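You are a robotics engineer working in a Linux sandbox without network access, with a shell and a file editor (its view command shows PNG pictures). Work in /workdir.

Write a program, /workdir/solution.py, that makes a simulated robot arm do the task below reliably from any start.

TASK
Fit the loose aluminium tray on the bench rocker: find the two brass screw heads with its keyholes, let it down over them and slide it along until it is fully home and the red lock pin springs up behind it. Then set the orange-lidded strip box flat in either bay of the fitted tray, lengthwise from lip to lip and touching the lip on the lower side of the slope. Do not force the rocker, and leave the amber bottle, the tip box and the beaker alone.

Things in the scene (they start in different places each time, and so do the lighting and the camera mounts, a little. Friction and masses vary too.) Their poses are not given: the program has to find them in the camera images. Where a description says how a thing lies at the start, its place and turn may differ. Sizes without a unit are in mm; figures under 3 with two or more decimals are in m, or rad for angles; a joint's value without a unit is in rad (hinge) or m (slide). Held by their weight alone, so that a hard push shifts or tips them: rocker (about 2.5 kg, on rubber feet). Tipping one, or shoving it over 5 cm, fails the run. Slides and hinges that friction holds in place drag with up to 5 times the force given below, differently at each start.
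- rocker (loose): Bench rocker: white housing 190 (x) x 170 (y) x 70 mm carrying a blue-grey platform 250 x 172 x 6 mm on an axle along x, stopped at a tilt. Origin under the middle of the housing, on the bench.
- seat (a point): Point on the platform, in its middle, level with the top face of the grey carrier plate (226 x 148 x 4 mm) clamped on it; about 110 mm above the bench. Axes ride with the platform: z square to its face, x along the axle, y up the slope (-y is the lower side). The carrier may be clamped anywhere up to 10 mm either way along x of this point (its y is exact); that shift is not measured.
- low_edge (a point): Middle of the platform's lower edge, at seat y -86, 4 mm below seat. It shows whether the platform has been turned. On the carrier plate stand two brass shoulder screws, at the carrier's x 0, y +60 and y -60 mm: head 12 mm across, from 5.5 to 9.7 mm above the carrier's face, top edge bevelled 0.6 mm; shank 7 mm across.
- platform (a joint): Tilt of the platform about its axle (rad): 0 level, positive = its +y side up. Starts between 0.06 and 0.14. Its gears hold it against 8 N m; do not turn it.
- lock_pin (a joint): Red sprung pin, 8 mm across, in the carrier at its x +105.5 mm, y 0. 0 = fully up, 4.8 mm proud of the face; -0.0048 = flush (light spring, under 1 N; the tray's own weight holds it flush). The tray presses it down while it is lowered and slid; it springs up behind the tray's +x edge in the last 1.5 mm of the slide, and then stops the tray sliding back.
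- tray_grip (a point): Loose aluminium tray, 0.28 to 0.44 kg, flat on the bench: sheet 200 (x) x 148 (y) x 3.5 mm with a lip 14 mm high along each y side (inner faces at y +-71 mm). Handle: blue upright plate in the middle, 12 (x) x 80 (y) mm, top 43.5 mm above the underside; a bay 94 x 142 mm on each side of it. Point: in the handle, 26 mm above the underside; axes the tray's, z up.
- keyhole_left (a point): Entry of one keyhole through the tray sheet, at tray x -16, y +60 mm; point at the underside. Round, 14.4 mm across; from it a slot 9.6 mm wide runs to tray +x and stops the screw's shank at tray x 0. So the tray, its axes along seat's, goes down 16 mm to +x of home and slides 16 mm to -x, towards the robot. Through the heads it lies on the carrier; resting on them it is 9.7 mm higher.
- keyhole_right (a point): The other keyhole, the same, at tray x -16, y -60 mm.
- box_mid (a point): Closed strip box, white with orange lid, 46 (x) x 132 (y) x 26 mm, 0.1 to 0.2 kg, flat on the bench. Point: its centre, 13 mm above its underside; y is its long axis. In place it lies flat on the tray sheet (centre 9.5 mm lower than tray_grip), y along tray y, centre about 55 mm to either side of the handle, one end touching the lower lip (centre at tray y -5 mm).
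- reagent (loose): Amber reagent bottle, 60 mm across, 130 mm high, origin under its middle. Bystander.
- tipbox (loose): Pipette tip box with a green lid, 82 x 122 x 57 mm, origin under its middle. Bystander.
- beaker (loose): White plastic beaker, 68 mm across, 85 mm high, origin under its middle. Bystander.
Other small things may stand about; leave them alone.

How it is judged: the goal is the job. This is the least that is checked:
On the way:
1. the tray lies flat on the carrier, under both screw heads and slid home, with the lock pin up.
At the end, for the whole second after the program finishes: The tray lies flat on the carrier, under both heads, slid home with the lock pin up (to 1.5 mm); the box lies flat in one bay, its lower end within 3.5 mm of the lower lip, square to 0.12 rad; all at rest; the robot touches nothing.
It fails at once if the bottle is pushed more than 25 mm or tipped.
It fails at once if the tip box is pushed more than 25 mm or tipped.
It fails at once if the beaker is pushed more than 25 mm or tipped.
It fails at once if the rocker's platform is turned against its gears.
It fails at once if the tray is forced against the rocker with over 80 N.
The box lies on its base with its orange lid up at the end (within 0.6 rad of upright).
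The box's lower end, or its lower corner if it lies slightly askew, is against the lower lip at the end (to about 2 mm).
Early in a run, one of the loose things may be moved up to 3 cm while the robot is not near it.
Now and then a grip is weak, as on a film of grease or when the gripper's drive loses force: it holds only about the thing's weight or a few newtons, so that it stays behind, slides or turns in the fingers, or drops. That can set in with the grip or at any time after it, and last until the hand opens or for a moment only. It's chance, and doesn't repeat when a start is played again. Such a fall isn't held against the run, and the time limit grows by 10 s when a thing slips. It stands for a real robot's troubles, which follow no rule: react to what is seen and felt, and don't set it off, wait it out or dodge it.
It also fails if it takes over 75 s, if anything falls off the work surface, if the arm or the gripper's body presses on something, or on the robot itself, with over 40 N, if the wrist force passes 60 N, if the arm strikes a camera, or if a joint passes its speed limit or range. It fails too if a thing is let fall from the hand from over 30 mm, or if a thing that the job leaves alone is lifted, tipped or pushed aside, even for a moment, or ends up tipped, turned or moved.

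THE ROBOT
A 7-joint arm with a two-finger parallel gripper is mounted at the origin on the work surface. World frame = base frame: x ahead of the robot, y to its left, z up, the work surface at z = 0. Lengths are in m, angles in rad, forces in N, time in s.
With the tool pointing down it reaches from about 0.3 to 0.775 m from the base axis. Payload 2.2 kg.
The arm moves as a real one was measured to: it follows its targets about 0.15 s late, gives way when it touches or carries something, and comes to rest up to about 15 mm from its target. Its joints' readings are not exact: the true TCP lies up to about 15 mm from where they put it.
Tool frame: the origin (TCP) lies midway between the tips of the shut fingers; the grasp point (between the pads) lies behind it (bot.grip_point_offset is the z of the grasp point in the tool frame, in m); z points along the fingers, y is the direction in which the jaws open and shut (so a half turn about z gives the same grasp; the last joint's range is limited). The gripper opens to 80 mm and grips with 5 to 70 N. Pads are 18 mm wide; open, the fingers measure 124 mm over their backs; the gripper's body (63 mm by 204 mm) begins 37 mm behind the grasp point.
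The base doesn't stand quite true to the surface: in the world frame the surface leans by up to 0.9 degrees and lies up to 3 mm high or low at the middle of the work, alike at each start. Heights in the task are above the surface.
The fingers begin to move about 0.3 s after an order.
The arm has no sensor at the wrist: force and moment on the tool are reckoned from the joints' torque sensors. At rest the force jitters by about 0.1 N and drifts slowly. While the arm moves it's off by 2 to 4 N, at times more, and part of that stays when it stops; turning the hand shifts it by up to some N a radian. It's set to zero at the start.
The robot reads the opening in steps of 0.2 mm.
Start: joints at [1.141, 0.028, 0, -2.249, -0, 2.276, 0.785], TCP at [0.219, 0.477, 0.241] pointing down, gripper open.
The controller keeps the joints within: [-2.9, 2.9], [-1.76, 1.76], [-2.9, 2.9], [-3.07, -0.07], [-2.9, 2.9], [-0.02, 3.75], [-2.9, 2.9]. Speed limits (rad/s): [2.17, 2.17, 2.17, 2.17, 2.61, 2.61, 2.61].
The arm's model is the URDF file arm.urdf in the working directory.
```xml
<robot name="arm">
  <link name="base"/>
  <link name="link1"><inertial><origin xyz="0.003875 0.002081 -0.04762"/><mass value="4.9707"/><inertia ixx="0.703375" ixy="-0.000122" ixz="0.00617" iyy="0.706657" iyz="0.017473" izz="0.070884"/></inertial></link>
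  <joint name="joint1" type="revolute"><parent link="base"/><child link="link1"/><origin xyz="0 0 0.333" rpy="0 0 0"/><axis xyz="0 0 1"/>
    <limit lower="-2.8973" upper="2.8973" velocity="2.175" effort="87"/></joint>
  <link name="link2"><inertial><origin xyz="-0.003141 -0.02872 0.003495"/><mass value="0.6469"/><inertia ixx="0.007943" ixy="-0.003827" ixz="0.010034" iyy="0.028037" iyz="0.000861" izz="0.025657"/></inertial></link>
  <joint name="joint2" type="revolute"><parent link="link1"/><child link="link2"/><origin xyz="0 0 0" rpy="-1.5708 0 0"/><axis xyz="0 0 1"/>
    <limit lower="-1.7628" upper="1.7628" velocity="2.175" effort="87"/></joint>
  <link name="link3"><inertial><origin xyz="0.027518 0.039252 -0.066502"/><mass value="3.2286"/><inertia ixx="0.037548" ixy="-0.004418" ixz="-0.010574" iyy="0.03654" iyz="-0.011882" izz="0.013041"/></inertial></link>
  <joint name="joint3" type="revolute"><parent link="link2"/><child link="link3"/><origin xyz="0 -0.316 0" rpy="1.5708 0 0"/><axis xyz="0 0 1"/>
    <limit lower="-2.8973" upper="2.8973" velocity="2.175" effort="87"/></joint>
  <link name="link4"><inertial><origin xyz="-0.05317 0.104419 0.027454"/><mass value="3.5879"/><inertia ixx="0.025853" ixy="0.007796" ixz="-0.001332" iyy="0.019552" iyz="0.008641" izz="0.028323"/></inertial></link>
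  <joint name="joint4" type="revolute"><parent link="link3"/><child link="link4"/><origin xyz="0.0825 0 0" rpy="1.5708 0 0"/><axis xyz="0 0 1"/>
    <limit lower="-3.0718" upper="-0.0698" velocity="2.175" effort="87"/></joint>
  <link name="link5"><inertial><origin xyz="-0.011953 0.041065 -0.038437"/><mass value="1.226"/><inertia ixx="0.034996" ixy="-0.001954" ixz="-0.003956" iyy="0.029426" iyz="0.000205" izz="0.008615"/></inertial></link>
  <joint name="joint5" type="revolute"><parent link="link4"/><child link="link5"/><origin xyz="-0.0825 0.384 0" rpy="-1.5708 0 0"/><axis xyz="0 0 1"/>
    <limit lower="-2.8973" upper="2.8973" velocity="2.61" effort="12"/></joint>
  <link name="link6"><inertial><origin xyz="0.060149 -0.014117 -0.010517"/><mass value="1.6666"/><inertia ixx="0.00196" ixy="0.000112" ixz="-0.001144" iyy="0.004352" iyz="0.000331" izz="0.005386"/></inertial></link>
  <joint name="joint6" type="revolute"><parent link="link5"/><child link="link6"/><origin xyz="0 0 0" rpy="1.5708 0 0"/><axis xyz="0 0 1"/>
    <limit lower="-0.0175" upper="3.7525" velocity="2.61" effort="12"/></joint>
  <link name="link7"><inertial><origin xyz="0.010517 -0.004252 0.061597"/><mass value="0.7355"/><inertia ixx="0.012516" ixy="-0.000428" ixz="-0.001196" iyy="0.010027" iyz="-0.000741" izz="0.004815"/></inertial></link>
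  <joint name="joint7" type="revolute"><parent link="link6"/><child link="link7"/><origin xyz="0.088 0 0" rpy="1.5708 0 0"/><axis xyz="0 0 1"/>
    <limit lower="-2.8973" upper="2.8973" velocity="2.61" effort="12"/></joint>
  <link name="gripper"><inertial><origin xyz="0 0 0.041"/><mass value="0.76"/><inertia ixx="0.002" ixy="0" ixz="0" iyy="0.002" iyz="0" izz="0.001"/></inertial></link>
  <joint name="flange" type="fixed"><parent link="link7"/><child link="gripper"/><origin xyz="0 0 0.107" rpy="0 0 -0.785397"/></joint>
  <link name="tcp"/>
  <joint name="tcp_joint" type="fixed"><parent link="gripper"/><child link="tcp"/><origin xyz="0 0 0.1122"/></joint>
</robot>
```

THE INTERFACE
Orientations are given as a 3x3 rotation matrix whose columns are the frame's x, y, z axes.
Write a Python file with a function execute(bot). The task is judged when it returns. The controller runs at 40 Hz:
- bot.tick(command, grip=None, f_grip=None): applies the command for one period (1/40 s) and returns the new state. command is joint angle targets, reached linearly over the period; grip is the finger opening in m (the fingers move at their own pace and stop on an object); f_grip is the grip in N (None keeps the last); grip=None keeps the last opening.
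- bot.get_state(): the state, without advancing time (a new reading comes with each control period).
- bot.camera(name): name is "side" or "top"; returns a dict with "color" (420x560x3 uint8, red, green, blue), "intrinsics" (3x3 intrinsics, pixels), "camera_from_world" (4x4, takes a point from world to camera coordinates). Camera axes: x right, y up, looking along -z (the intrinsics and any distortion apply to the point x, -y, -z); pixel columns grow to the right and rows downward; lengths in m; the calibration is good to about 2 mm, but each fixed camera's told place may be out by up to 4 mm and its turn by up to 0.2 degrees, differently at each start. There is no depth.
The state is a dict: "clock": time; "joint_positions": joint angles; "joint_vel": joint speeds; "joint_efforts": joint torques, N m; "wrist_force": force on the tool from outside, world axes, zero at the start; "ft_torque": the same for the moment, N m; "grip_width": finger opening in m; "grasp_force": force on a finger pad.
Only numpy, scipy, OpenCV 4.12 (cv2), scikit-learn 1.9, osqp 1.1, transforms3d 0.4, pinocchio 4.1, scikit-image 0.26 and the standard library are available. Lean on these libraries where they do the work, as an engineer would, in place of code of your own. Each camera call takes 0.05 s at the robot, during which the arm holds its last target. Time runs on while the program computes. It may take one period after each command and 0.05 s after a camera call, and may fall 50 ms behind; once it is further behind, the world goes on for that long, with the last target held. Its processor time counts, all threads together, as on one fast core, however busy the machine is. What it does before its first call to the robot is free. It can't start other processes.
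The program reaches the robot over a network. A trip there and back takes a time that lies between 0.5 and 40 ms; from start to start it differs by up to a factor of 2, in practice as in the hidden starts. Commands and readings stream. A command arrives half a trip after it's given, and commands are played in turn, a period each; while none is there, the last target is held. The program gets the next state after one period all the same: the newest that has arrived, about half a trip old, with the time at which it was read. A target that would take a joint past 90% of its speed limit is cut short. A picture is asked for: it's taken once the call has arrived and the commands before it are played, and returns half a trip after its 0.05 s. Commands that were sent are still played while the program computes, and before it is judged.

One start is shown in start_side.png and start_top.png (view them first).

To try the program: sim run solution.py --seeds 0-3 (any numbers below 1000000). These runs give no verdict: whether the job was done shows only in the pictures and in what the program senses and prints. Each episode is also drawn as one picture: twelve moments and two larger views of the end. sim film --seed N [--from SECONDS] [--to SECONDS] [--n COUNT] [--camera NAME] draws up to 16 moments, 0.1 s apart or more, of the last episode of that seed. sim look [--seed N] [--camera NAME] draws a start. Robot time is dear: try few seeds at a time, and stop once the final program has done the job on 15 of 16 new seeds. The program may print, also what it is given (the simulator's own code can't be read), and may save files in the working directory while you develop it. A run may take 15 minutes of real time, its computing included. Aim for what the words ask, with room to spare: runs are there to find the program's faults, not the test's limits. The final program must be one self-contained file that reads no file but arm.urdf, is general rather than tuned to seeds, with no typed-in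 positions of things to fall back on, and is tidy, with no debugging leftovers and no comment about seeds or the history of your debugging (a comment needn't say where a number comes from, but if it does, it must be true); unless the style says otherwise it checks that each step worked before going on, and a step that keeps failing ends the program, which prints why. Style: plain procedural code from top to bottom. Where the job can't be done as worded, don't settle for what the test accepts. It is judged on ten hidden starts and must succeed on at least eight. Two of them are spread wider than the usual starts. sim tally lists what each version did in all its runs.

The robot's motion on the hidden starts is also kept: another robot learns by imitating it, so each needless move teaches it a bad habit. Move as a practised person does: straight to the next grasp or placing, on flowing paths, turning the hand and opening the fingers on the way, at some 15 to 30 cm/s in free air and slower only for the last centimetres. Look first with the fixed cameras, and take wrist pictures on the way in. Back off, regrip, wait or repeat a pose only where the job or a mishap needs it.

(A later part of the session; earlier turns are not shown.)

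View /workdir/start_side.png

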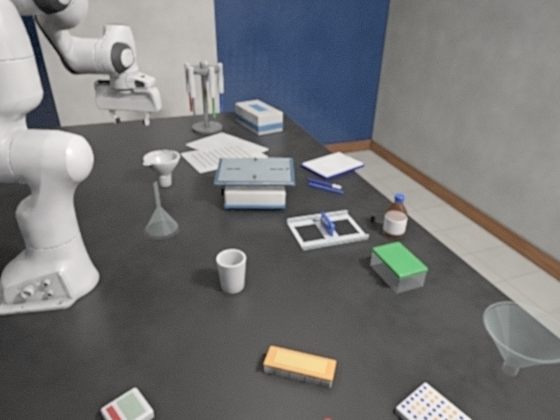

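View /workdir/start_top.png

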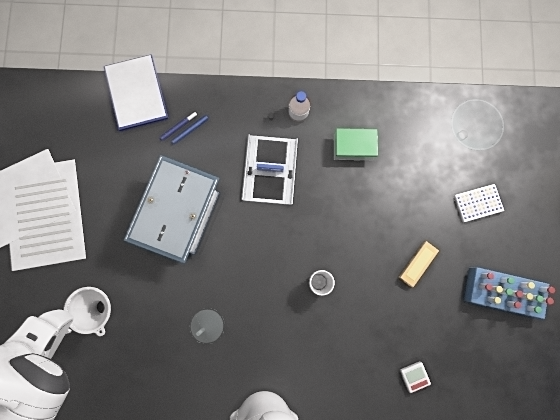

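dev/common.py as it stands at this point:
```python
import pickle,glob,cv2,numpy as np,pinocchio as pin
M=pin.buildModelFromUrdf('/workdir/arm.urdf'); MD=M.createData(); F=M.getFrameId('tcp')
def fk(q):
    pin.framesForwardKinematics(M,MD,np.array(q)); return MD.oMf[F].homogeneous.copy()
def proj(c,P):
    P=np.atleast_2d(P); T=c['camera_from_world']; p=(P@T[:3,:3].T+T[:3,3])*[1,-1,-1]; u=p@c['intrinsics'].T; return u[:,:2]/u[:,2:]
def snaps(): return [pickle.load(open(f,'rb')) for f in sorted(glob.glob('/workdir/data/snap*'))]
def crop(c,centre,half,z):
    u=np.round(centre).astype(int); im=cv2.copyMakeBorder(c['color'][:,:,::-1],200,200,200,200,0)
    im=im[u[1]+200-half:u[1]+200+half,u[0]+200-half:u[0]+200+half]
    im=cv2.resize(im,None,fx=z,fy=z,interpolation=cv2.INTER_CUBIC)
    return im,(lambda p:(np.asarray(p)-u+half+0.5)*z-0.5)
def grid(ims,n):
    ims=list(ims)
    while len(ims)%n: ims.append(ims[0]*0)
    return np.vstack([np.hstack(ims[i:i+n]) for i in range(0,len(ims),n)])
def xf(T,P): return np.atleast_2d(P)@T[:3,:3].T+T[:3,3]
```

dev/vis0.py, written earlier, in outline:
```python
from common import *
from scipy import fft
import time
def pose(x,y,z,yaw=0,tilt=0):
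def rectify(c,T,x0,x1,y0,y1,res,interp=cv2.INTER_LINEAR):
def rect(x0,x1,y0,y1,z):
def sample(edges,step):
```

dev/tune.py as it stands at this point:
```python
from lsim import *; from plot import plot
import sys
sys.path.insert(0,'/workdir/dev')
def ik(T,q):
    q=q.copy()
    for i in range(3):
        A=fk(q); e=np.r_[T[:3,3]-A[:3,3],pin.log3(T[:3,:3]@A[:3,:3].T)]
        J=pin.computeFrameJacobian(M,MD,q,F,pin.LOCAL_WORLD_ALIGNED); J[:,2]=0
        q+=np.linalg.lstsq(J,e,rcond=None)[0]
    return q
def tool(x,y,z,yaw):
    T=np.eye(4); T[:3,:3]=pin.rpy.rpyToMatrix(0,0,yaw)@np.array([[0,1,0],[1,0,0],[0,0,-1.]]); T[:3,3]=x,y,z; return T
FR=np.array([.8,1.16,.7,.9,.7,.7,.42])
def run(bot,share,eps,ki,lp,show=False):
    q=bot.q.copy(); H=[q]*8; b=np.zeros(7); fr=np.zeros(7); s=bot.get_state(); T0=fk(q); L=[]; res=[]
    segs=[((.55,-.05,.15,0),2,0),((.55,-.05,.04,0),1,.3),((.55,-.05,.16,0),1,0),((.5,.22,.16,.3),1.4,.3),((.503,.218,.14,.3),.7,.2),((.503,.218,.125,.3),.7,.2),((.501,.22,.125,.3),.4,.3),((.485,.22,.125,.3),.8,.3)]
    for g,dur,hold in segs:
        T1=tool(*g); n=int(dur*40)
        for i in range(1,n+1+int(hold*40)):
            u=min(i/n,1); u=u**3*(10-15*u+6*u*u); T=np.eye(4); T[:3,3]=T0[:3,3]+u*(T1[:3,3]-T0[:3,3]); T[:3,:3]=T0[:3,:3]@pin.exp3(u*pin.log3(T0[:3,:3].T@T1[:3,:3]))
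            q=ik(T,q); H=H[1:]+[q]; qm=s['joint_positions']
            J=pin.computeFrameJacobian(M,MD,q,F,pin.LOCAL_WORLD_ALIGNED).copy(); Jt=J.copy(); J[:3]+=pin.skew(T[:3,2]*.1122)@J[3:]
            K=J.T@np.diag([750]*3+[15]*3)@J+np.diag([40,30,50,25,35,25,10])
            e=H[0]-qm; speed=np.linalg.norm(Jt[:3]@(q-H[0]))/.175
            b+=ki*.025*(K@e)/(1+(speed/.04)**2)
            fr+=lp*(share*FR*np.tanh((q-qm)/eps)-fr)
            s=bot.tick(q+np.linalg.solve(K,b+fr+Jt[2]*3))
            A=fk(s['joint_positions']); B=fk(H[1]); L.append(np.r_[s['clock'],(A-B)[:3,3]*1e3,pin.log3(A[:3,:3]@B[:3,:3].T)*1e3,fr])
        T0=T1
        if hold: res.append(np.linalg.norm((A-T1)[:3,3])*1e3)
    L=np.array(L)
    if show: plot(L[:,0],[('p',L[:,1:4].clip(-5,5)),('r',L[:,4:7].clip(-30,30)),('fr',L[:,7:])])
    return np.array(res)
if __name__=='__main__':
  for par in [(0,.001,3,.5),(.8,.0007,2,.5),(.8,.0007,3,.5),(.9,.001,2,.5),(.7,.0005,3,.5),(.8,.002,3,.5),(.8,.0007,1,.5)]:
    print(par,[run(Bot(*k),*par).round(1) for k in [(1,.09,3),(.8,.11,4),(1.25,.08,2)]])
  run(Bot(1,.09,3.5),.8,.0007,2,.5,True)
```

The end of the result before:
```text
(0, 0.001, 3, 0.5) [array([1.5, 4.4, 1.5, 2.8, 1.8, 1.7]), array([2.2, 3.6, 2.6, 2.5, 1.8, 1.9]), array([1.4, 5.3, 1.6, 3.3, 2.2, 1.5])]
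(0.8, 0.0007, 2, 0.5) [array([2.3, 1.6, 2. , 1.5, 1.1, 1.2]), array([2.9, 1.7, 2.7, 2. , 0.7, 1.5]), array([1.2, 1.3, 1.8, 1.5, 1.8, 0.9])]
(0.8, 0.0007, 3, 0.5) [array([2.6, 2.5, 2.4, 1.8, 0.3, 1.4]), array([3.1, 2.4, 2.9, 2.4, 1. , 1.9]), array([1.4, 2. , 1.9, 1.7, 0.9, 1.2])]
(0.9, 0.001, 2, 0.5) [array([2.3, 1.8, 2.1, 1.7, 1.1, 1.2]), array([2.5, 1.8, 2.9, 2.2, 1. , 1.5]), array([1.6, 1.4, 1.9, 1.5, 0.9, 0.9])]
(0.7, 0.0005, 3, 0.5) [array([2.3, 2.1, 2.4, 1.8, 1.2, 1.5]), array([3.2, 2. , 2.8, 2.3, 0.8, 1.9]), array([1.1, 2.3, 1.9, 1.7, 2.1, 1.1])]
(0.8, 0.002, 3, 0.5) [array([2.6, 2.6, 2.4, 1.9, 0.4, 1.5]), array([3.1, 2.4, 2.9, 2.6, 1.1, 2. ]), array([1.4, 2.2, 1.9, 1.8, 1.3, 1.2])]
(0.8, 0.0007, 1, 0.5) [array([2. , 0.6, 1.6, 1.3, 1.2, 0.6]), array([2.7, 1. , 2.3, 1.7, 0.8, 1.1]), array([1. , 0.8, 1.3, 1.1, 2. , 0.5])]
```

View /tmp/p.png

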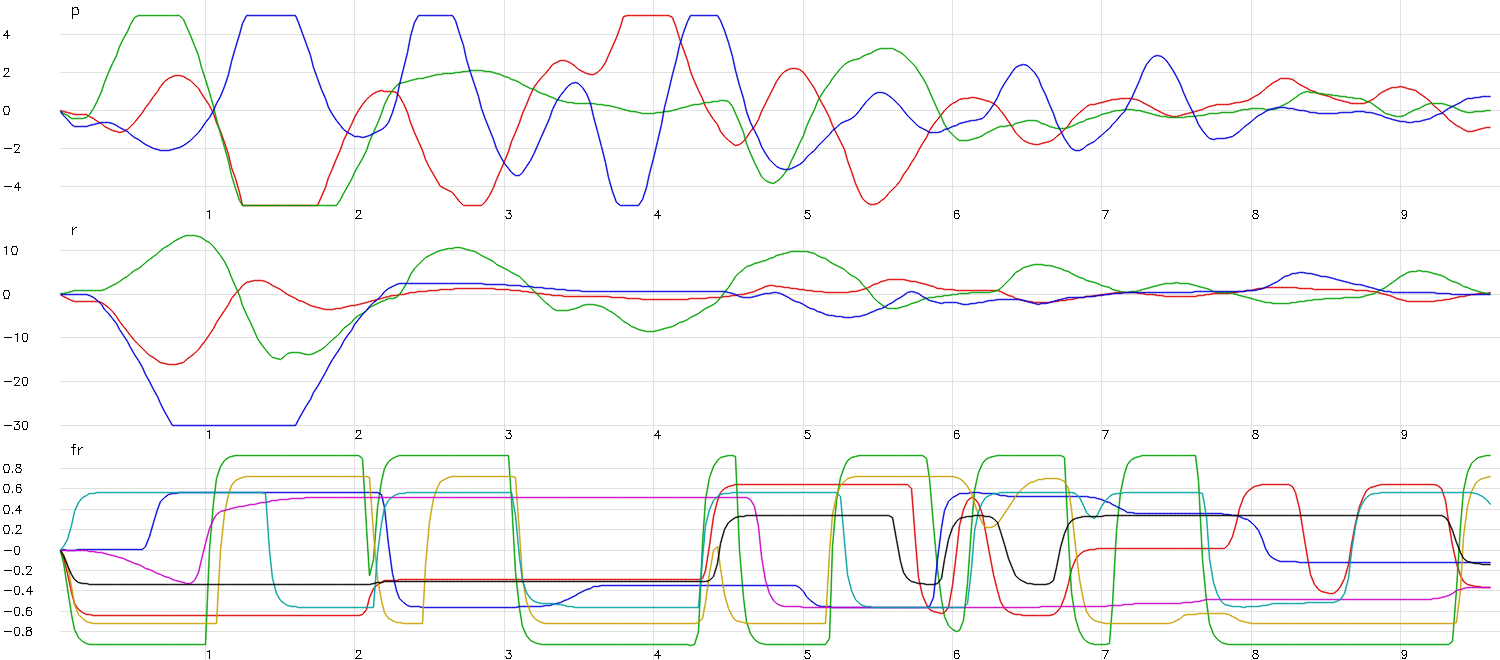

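```bash
cd /workdir/dev; python - <<'E'
s=open('tune.py').read()
s=s.replace("e=H[0]-qm; speed=np.linalg.norm(Jt[:3]@(q-H[0]))/.175","""D=J.T@np.diag([37]*3+[2]*3)@J+np.diag([4,6,5,5,3,2,1]); v=(H[-1]-H[-3])*20; a=(H[-1]-2*H[-2]+H[-3])*1600
            Mm=pin.crba(M,MD,q).copy(); Mm=np.triu(Mm)+np.triu(Mm,1).T; ff=Mm@a+D@v
            e=(H[-5]+H[-6])/2-qm; speed=np.linalg.norm(Jt[:3]@(q-H[0]))/.175""")
s=s.replace("q+np.linalg.solve(K,b+","H[-2]+np.linalg.solve(K,ff+b+").replace("B=fk(H[1])","B=fk((H[-5]+H[-6])/2)").replace("/.04)**2","/.02)**2")
open('tune.py','w').write(s)
E
python tune.py
```

View /tmp/p.png

```text
(0, 0.001, 3, 0.5) [array([3.1, 2.6, 2.1, 2.6, 3.2, 0.7]), array([2.4, 2.2, 1.7, 2.3, 2.4, 1.1]), array([3.8, 3.4, 3.2, 2.4, 3.5, 0.6])]
(0.8, 0.0007, 2, 0.5) [array([0.5, 0.3, 0.8, 0.6, 1. , 0.3]), array([1.2, 0.7, 0.5, 0.8, 0.6, 0.7]), array([2.1, 1.4, 1.5, 0.7, 1.4, 0.8])]
(0.8, 0.0007, 3, 0.5) [array([0.5, 0.3, 0.8, 0.9, 0.2, 0.6]), array([1.1, 0.8, 0.7, 0.9, 0.9, 0.7]), array([1.7, 1.3, 1.5, 1.1, 1.5, 0.5])]
(0.9, 0.001, 2, 0.5) [array([0.4, 0.4, 0.4, 0.5, 0.2, 0.4]), array([1.2, 0.6, 1. , 0.9, 1. , 0.7]), array([1.6, 1.1, 1.4, 0.6, 1.3, 0.7])]
(0.7, 0.0005, 3, 0.5) [array([0.9, 0.8, 1.2, 0.9, 1.1, 0.6]), array([1. , 0.7, 0.7, 1.1, 0.4, 1. ]), array([2.1, 1.6, 1.5, 1.2, 1.6, 0.4])]
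(0.8, 0.002, 3, 0.5) [array([0.5, 0.5, 1.1, 0.9, 0.9, 0.8]), array([1.3, 1.2, 0.8, 0.9, 0.9, 1. ]), array([1.8, 1.5, 1.6, 1.1, 1.7, 0.5])]
(0.8, 0.0007, 1, 0.5) [array([0.5, 0.3, 0.8, 0.4, 0.9, 0.5]), array([1.4, 0.7, 0.5, 0.7, 0.4, 0.5]), array([2.4, 1.4, 1.6, 0.6, 1.2, 2.1])]
```

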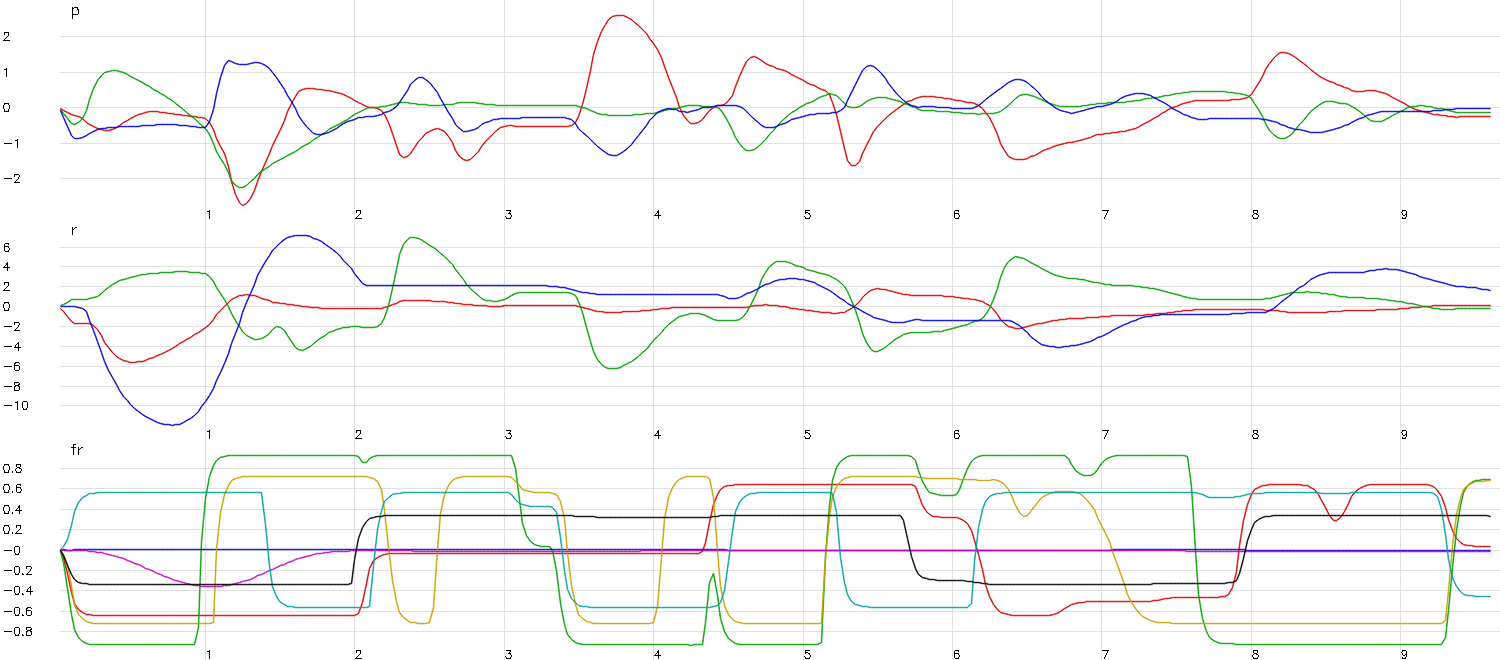

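```bash
cd /workdir/dev; cat > vis1.py <<'E'
from common import *
from vis0 import pose,rectify
from types import SimpleNamespace as Record
import time
MM=.001
def make_view(c):
    P=c['intrinsics']@np.diag([1,-1,-1.])@c['camera_from_world'][:3]
    return Record(image=c['color'].astype(np.float32),P=P,eye=np.linalg.inv(c['camera_from_world'])[:3,3],shift=np.zeros(2))
def project(v,X):
    u=X@v.P[:,:3].T+v.P[:,3]; return u[...,:2]/u[...,2:]+v.shift
def pixels(v,u):
    return cv2.remap(v.image,u.reshape(len(u),-1,2).astype(np.float32),None,cv2.INTER_CUBIC,borderMode=cv2.BORDER_REPLICATE).reshape(u.shape[:-1]+(3,))
def shape(blocks,marks=(),piece=14):
    mids=[];halves=[];painted=[];tag=[]
    for k,b in enumerate(list(blocks)+list(marks)):
        lim=np.reshape(b,(3,2)).astype(float)
        for ax in range(3):
            L=lim[ax,1]-lim[ax,0]-4
            if L<2: continue
            n=max(1,round(L/piece)); i,j=(ax+1)%3,(ax+2)%3
            for a in set(lim[i]):
                for c in set(lim[j]):
                    for t in range(n):
                        m=np.zeros(3);h=np.zeros(3); m[[ax,i,j]]=lim[ax,0]+2+(t+.5)*L/n,a,c; h[ax]=L/n/2
                        mids.append(m);halves.append(h);painted.append(k>=len(blocks)); tag.append((k,)+tuple('*' if z==ax else float(m[z]) for z in range(3)))
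    return Record(blocks=np.reshape(blocks,(-1,3,2))*MM,mid=np.array(mids)*MM,half=np.array(halves)*MM,painted=np.array(painted),tag=tag)
def hits(blocks,eye,X,reach=np.inf):
    t=(blocks[None]-eye[:,None])/((X-eye)[:,None,:,None]+1e-12)
    near=t.min(3).max(2); far=t.max(3).min(2)
    return ((near<far)&(near<reach)&(far>0)).any(1)
def inv(T): return np.linalg.inv(T)
def outline(sh,T,v,screens=()):
    eye=xf(inv(T),v.eye)[0]; n=np.cross(sh.half,sh.mid-eye); n/=np.linalg.norm(n,axis=1)[:,None]
    a,b=hits(sh.blocks,eye,sh.mid+.0002*n),hits(sh.blocks,eye,sh.mid-.0002*n)
    n[a]*=-1; ok=(a!=b)
    for k in (-1,1): ok&=~hits(sh.blocks,eye,sh.mid+.004*n+k*sh.half)&hits(sh.blocks,eye,sh.mid-.001*n+k*sh.half)
    ok|=sh.painted&~hits(sh.blocks,eye,sh.mid,.999)
    for B,S in screens: ok&=~hits(B,xf(inv(S),v.eye)[0],xf(inv(S)@T,sh.mid),1)
    ok&=np.linalg.norm(project(v,xf(T,sh.mid+sh.half))-project(v,xf(T,sh.mid-sh.half)),axis=1)>1.5
    return np.flatnonzero(ok),n[ok]
def measure(sh,T,v,idx,out,reach):
    X=xf(T,sh.mid[idx]); h=sh.half[idx]@T[:3,:3].T; u=project(v,X); d=project(v,X+h)-u
    n=d[:,::-1]*[1,-1]/np.linalg.norm(d,axis=1)[:,None]
    n*=np.sign(((project(v,X+.001*out@T[:3,:3].T)-u)*n).sum(1))[:,None]
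    s=np.arange(-reach-1,reach+1.01,.25)
    prof=pixels(v,u[:,None,None]+n[:,None,None]*s[:,None,None]+d[:,None,None]*np.linspace(-.85,.85,6)[:,None]).mean(2)
    g=np.linalg.norm(prof[:,6:]-prof[:,:-6],axis=2); s=s[3:-3]
    peak=(g[:,1:-1]>=g[:,2:])&(g[:,1:-1]>g[:,:-2])
    sc=peak*np.sqrt(g[:,1:-1])*np.exp(-(s[1:-1]/reach)**2); k=sc.argmax(1)+1; r=np.arange(len(k))
    a,b,c=g[r,k-1],g[r,k],g[r,k+1]
    off=s[k]+.125*(a-c)/np.minimum(a-2*b+c,-1e-6)
    w=(sc.max(1)>0)*b**2/(b**2+25**2)
    return X,n,off,w,prof
def fit(sh,T0,views,sigma,drift,reaches=(4,3,2,1.5,1.5),screens=(),dbg=None):
    T=T0.copy(); x=np.zeros(6+2*len(views)); pr=1/np.r_[sigma,[drift]*2*len(views)]**2
    seen=[outline(sh,T,v,screens) for v in views]
    for reach in reaches:
        A=[];r=[];W=[];ms=[]
        for k,(v,(idx,out)) in enumerate(zip(views,seen)):
            X,n,off,w,prof=measure(sh,T,v,idx,out,reach); ms.append((idx,off,w,prof))
            depth=X@v.P[2,:3]+v.P[2,3]
            g=(n@v.P[:2,:3]-(n*(project(v,X)-v.shift)).sum(1)[:,None]*v.P[2,:3])/depth[:,None]@T[:3,:3]
            J=np.zeros((len(X),len(x))); J[:,:3]=g; J[:,3:6]=np.cross(sh.mid[idx],g); J[:,6+2*k:8+2*k]=n
            A.append(J);r.append(off);W.append(w)
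        A,r,W=np.vstack(A),np.concatenate(r),np.concatenate(W); dx=np.zeros(len(x))
        for scale in np.array([1,.5,.25,.25])*reach:
            w=W/(1+((r-A@dx)/scale)**2)**2/.4**2
            dx=np.linalg.solve(A.T@(w[:,None]*A)+np.diag(pr),A.T@(w*r)-pr*x)
        x+=dx; T=T0@pin.SE3(pin.exp3(x[3:6]),x[:3]).homogeneous
        for k,v in enumerate(views): v.shift=v.shift+dx[6+2*k:8+2*k]
    if dbg is not None: dbg.append(ms)
    return T,np.mean(W*(abs(r-A@dx)<.6))
TRAY=shape([(-100,100,44,74,0,3.5),(-100,100,-74,-44,0,3.5),(-100,-88,-44,44,0,3.5),(88,100,-44,44,0,3.5),(-20,20,-44,44,0,3.5),(-100,100,71,74,0,14),(-100,100,-74,-71,0,14),(-6,6,-40,40,0,43.5)])
CARRIER=shape([(-113,113,-74,74,-4,0)],[(47.5,92,-4,4,0,0),(-92,-47.5,-4,4,0,0)])
def draw(sh,T,v,ms,z=6,half=55):
    u=project(v,T[:3,3]); im,f=crop(dict(color=v.image.astype(np.uint8)),u,half,z); idx,off,w,_=ms
    for i,o,ww in zip(idx,off,w):
        a,b=f(project(v,xf(T,[sh.mid[i]-.7*sh.half[i],sh.mid[i]+.7*sh.half[i]])))
        cv2.line(im,tuple((a*16).astype(int)),tuple((b*16).astype(int)),(0,255,0) if abs(o)<.6 and ww>.3 else (0,0,255),1,cv2.LINE_AA,4)
    return im
def stats(sh,DB):
    from collections import defaultdict
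    for k in range(len(DB[0])):
        S=defaultdict(list)
        for ms in DB:
            idx,off,w,_=ms[k]
            for i,o,ww in zip(idx,off,w):
                if ww>0: S[sh.tag[i]].append((o,ww))
        for t,a in sorted(S.items(),key=str):
            a=np.array(a)
            if len(a)>40: print(k,t,len(a),'med %.2f mad %.2f w %.2f'%(np.median(a[:,0]),1.5*np.median(abs(a[:,0]-np.median(a[:,0]))),a[:,1].mean()))
if __name__=='__main__':
    D=snaps(); co=pickle.load(open('/tmp/coarse.pkl','rb')); ims=[]; R=[]
    for k,(sh,z,tilt,sg) in enumerate([(TRAY,0,0,[.02,.02,.005,.02,.02,.1]),(CARRIER,.11,.1,[.02,.02,.005,.04,.02,.1])]):
        DB=[]; out=[]
        for i,(d,o) in enumerate(zip(D,co)):
            V=[make_view(d['top']),make_view(d['side'])]; t=time.time()
            T,s=fit(sh,pose(o[k][1],o[k][2],z,o[k][3],tilt),V,sg,1.2,dbg=DB,reaches=(5,4,3,2,1.5,1.5,1.5)); t=time.time()-t
            out.append(np.r_[T[:3,3],pin.rpy.matrixToRpy(T[:3,:3]),V[0].shift,V[1].shift,s,t])
            if i<3: ims+=[draw(sh,T,v,m,4) for v,m in zip(V,DB[-1])]
        np.set_printoptions(suppress=True,linewidth=150); out=np.array(out); print(out[:14].round(3)); R.append(out); stats(sh,DB)
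        print(np.linalg.lstsq(np.c_[out[:,0]-.53,out[:,1],np.ones(40)],out[:,2],rcond=None)[0],out.mean(0).round(4),out.std(0).round(4))
    pickle.dump(R,open('/tmp/fine.pkl','wb'))
    cv2.imwrite('/tmp/a.png',grid(ims,4))
E
python vis1.py
```

View /tmp/a.png

```text
[[ 0.588 -0.162  0.003 -0.044 -0.    -0.473 -1.916  0.778  1.27   0.871  0.841  0.044]
 [ 0.541 -0.134 -0.    -0.035 -0.015  0.431  0.492 -1.601 -0.667  0.692  0.848  0.052]
 [ 0.529 -0.188  0.005 -0.05  -0.007 -0.387  0.258  0.053 -0.093  1.077  0.83   0.055]
 [ 0.612  0.017  0.004 -0.044 -0.015  0.036  0.537 -0.485 -0.351  0.025  0.861  0.043]
 [ 0.466 -0.001  0.004 -0.042 -0.009  0.158  0.974 -0.768 -1.102  0.326  0.826  0.051]
 [ 0.652 -0.189 -0.002 -0.016 -0.02   0.495  1.284 -0.22   0.139 -0.62   0.886  0.054]
 [ 0.486 -0.169  0.002  0.021 -0.015 -0.025 -2.134 -0.899  0.316  1.239  0.942  0.053]
 [ 0.516 -0.102  0.004 -0.047 -0.01  -0.031  0.72  -0.854 -0.772 -0.127  0.862  0.053]
 [ 0.556 -0.008  0.005 -0.04  -0.013 -0.068  0.382 -2.033 -1.645  0.508  0.883  0.046]
 [ 0.528 -0.102  0.005  0.025 -0.016 -0.375 -1.373 -0.41   0.312  0.028  0.891  0.055]
 [ 0.514 -0.122  0.002 -0.042 -0.013  0.453  1.258 -1.075 -0.524 -0.587  0.866  0.055]
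 [ 0.609 -0.025  0.004  0.022 -0.019  0.357 -0.612 -1.131 -1.108  0.665  0.942  0.056]
 [ 0.513 -0.144  0.005 -0.047 -0.012  0.12   0.397  0.258  0.728 -0.322  0.875  0.052]
 [ 0.578 -0.043  0.003 -0.033 -0.013  0.483  0.572 -1.629 -0.978  1.01   0.878  0.042]]
0 (0, '*', 44.0, 0.0) 216 med -0.13 mad 0.16 w 0.99
0 (0, '*', 44.0, 3.5) 264 med -0.11 mad 0.12 w 0.99
0 (0, '*', 74.0, 0.0) 336 med 0.01 mad 0.07 w 0.99
0 (0, '*', 74.0, 3.5) 238 med 0.03 mad 0.06 w 0.99
0 (0, -100.0, '*', 0.0) 78 med -0.12 mad 0.10 w 0.99
0 (0, -100.0, '*', 3.5) 42 med -0.08 mad 0.09 w 0.99
0 (0, 100.0, '*', 3.5) 80 med -0.14 mad 0.20 w 0.99
0 (1, '*', -44.0, 0.0) 304 med -0.12 mad 0.12 w 0.99
0 (1, '*', -44.0, 3.5) 112 med -0.09 mad 0.09 w 0.99
0 (1, '*', -74.0, 0.0) 70 med -0.02 mad 0.04 w 0.99
0 (1, '*', -74.0, 3.5) 70 med 0.02 mad 0.05 w 0.99
0 (1, -100.0, '*', 0.0) 78 med -0.08 mad 0.11 w 0.99
0 (1, -100.0, '*', 3.5) 42 med -0.10 mad 0.09 w 0.99
0 (1, 100.0, '*', 3.5) 80 med -0.17 mad 0.16 w 0.99
0 (2, -100.0, '*', 0.0) 234 med -0.09 mad 0.09 w 0.99
0 (2, -100.0, '*', 3.5) 126 med -0.09 mad 0.09 w 0.99
0 (2, -88.0, '*', 0.0) 102 med -0.43 mad 0.10 w 0.99
0 (2, -88.0, '*', 3.5) 240 med -0.45 mad 0.14 w 0.99
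0 (3, 100.0, '*', 3.5) 240 med -0.16 mad 0.13 w 0.99
0 (3, 88.0, '*', 0.0) 240 med -0.53 mad 0.14 w 0.99
0 (4, -20.0, '*', 0.0) 240 med -0.02 mad 0.10 w 0.99
0 (4, 20.0, '*', 3.5) 240 med 0.04 mad 0.12 w 0.99
0 (5, '*', 74.0, 0.0) 336 med 0.01 mad 0.07 w 0.99
0 (5, '*', 74.0, 14.0) 280 med 0.06 mad 0.10 w 0.99
0 (6, '*', -74.0, 0.0) 70 med -0.02 mad 0.04 w 0.99
0 (6, '*', -74.0, 14.0) 518 med 0.08 mad 0.11 w 0.99
1 (0, '*', 44.0, 0.0) 252 med 0.86 mad 0.42 w 0.97
1 (0, -100.0, '*', 0.0) 70 med -0.02 mad 0.55 w 0.87
1 (0, 100.0, '*', 3.5) 78 med 0.34 mad 0.42 w 0.94
1 (1, '*', -44.0, 3.5) 290 med 0.57 mad 0.31 w 0.54
1 (1, '*', -74.0, 0.0) 555 med -0.01 mad 0.14 w 0.92
1 (1, -100.0, '*', 0.0) 66 med 0.28 mad 0.53 w 0.95
1 (2, -100.0, '*', 0.0) 210 med 0.11 mad 0.24 w 0.94
1 (2, -100.0, '*', 3.5) 54 med 0.14 mad 0.16 w 0.93
1 (2, -88.0, '*', 0.0) 45 med 0.30 mad 0.26 w 0.94
1 (2, -88.0, '*', 3.5) 175 med 0.10 mad 0.23 w 0.96
1 (3, 100.0, '*', 3.5) 234 med 0.20 mad 0.27 w 0.97
1 (3, 88.0, '*', 0.0) 195 med 0.03 mad 0.17 w 0.98
1 (4, -20.0, '*', 0.0) 195 med 0.25 mad 0.20 w 0.96
1 (4, 20.0, '*', 3.5) 94 med 0.54 mad 0.28 w 0.95
1 (5, '*', 74.0, 14.0) 511 med -0.01 mad 0.16 w 0.94
1 (6, '*', -74.0, 0.0) 555 med -0.01 mad 0.14 w 0.92
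[-0.0062315   0.01743653  0.00496772] [ 0.561  -0.0788  0.0034 -0.0182 -0.0116  0.051  -0.3633 -0.5703 -0.1371  0.4523  0.8851  0.0487] [0.0611 0.0727 0.0022 0.0311 0.0051 0.3057 0.9212 0.7712 0.6927 0.6769 0.0392 0.0052]
[[ 0.448  0.277  0.106  0.062 -0.007  0.358 -0.2    1.005  1.247  0.531  0.82   0.023]
 [ 0.585  0.154  0.109  0.124 -0.001 -0.387 -0.4   -0.704 -0.534 -0.541  0.858  0.023]
 [ 0.458  0.286  0.106  0.035  0.002  0.066  0.396  0.225 -0.186 -0.011  0.819  0.022]
 [ 0.536  0.33   0.105  0.09  -0.009 -0.34   0.712  0.347 -0.535 -1.572  0.805  0.023]
 [ 0.552  0.226  0.105  0.213 -0.015 -0.329 -0.424 -0.692 -0.801 -0.608  0.801  0.021]
 [ 0.547  0.142  0.106  0.163 -0.008 -0.173  0.114  0.077 -0.561 -1.099  0.72   0.024]
 [ 0.447  0.232  0.107  0.124 -0.006  0.229 -0.159 -0.247 -0.367  0.027  0.84   0.023]
 [ 0.541  0.131  0.107  0.18  -0.009 -0.218 -0.153 -0.447 -0.729 -0.686  0.704  0.023]
 [ 0.51   0.321  0.106  0.091 -0.006  0.219  0.624 -1.306 -2.268 -0.755  0.838  0.02 ]
 [ 0.553  0.217  0.108  0.127 -0.013 -0.1    0.079  0.435  0.294 -1.573  0.815  0.021]
 [ 0.527  0.169  0.105  0.205 -0.007 -0.285 -0.207 -0.598 -0.859 -1.521  0.822  0.022]
 [ 0.52   0.224  0.106  0.092 -0.014 -0.26  -0.122  1.492  1.103 -1.584  0.765  0.021]
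 [ 0.575  0.146  0.108  0.184 -0.006 -0.375 -0.917  0.396  0.844 -0.399  0.848  0.022]
 [ 0.567  0.199  0.104  0.154 -0.014 -0.191 -0.6   -0.723 -0.768 -0.372  0.794  0.02 ]]
0 (0, '*', -74.0, -4.0) 576 med -0.05 mad 0.08 w 0.97
0 (0, '*', -74.0, 0.0) 288 med -0.05 mad 0.09 w 0.97
0 (0, '*', 74.0, 0.0) 640 med -0.06 mad 0.09 w 0.94
0 (0, -113.0, '*', -4.0) 360 med -0.02 mad 0.08 w 0.97
0 (0, -113.0, '*', 0.0) 310 med -0.03 mad 0.07 w 0.97
0 (0, 113.0, '*', 0.0) 400 med -0.05 mad 0.12 w 0.97
0 (1, '*', -4.0, 0.0) 120 med 0.16 mad 0.23 w 0.93
0 (1, '*', 4.0, 0.0) 120 med -0.13 mad 0.22 w 0.95
0 (2, '*', -4.0, 0.0) 120 med 0.22 mad 0.26 w 0.92
0 (2, '*', 4.0, 0.0) 120 med -0.10 mad 0.22 w 0.95
1 (0, '*', -74.0, -4.0) 640 med 0.00 mad 0.09 w 0.84
1 (0, '*', 74.0, 0.0) 633 med 0.04 mad 0.27 w 0.80
1 (0, -113.0, '*', -4.0) 268 med 0.01 mad 0.18 w 0.83
1 (0, -113.0, '*', 0.0) 180 med 0.16 mad 0.27 w 0.79
1 (0, 113.0, '*', 0.0) 388 med 0.07 mad 0.28 w 0.84
1 (1, '*', -4.0, 0.0) 120 med -0.70 mad 0.36 w 0.67
1 (1, '*', 4.0, 0.0) 120 med 0.53 mad 0.48 w 0.66
1 (2, '*', -4.0, 0.0) 120 med -0.72 mad 0.32 w 0.64
1 (2, '*', 4.0, 0.0) 119 med 0.54 mad 0.49 w 0.64
[ 0.00394852 -0.00791701  0.10824603] [ 0.5177  0.212   0.1065  0.1155 -0.0079 -0.0922 -0.1032  0.0385 -0.1842 -0.8026  0.8129  0.0215] [0.0486 0.0708 0.0017 0.0426 0.0049 0.2173 0.4612 0.605  0.707  0.7932 0.0395 0.0013]
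```

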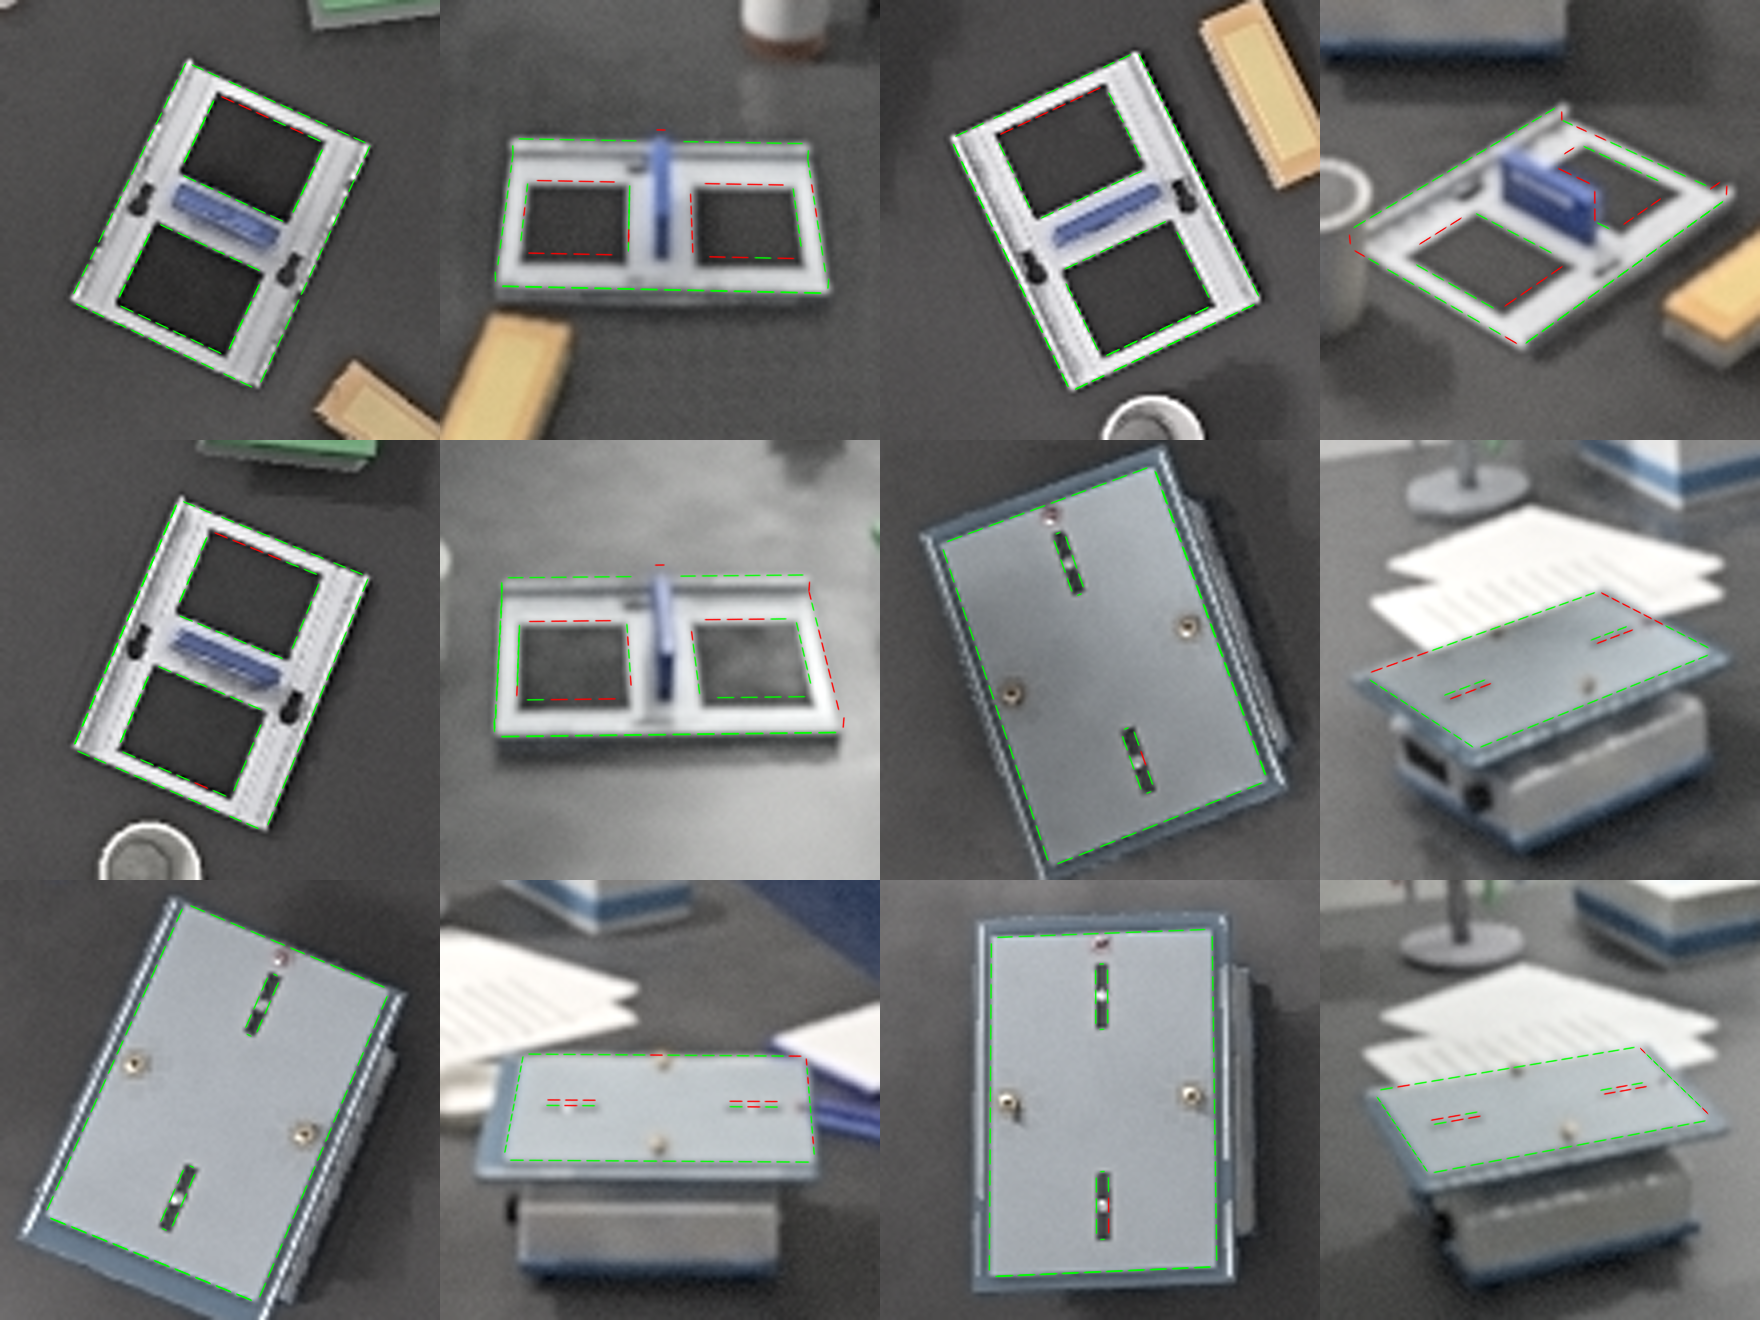

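View /workdir/pics/film_41_3.png

```bash
cd /workdir; sim look --seed 3 --camera foo; sim look --seed 3; sim film --seed 3 --camera foo; ls pics
```

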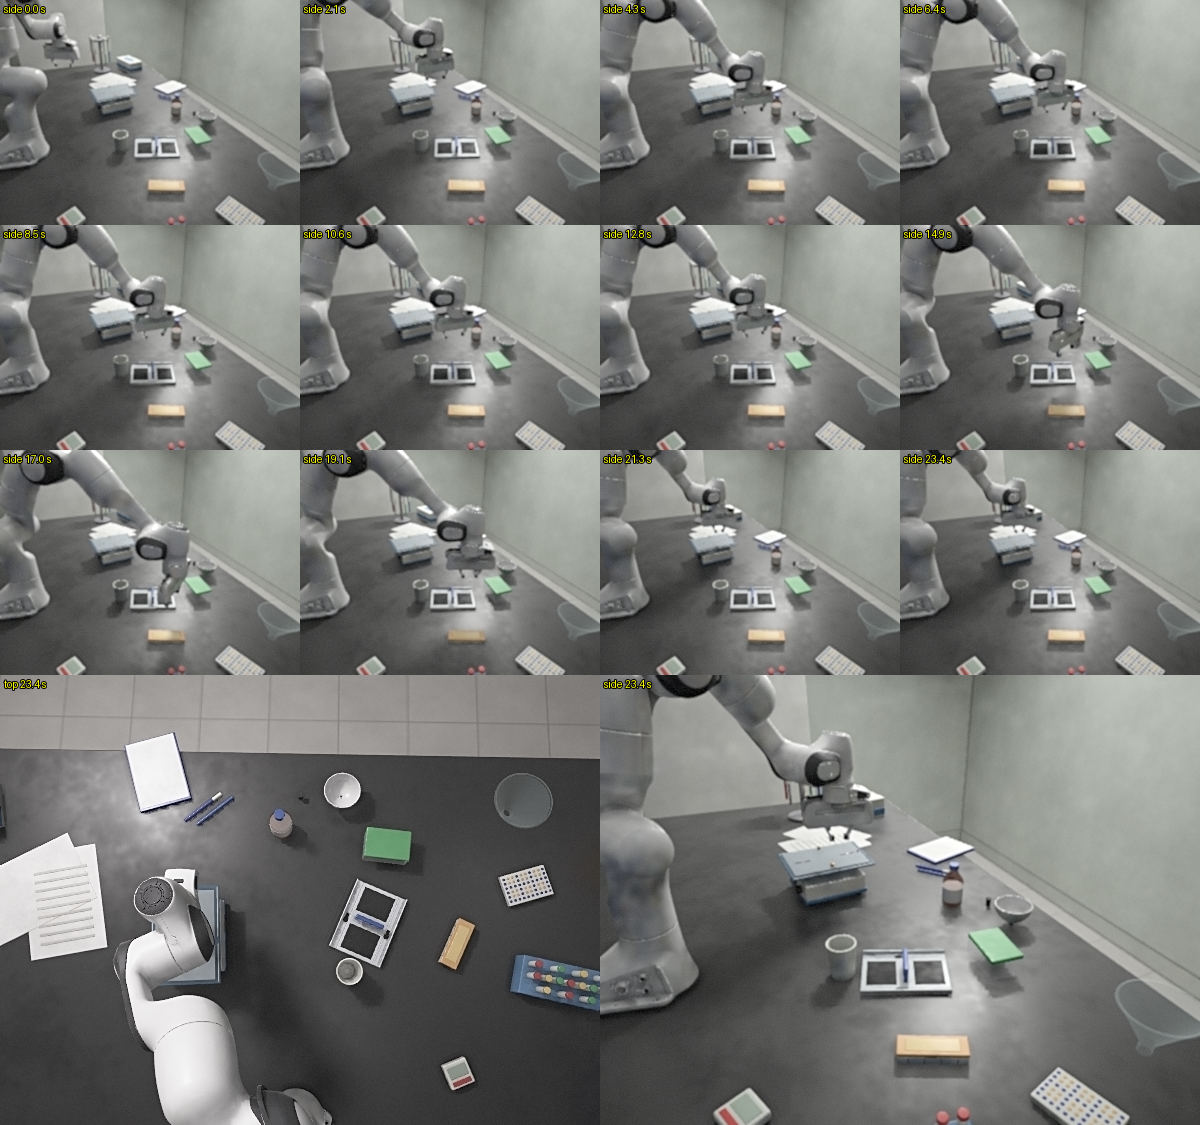

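```text
picture: /workdir/pics/look_2.png
film_41_3.png
look_2.png
refused: cameras: side, top
refused: cameras: side, top
```

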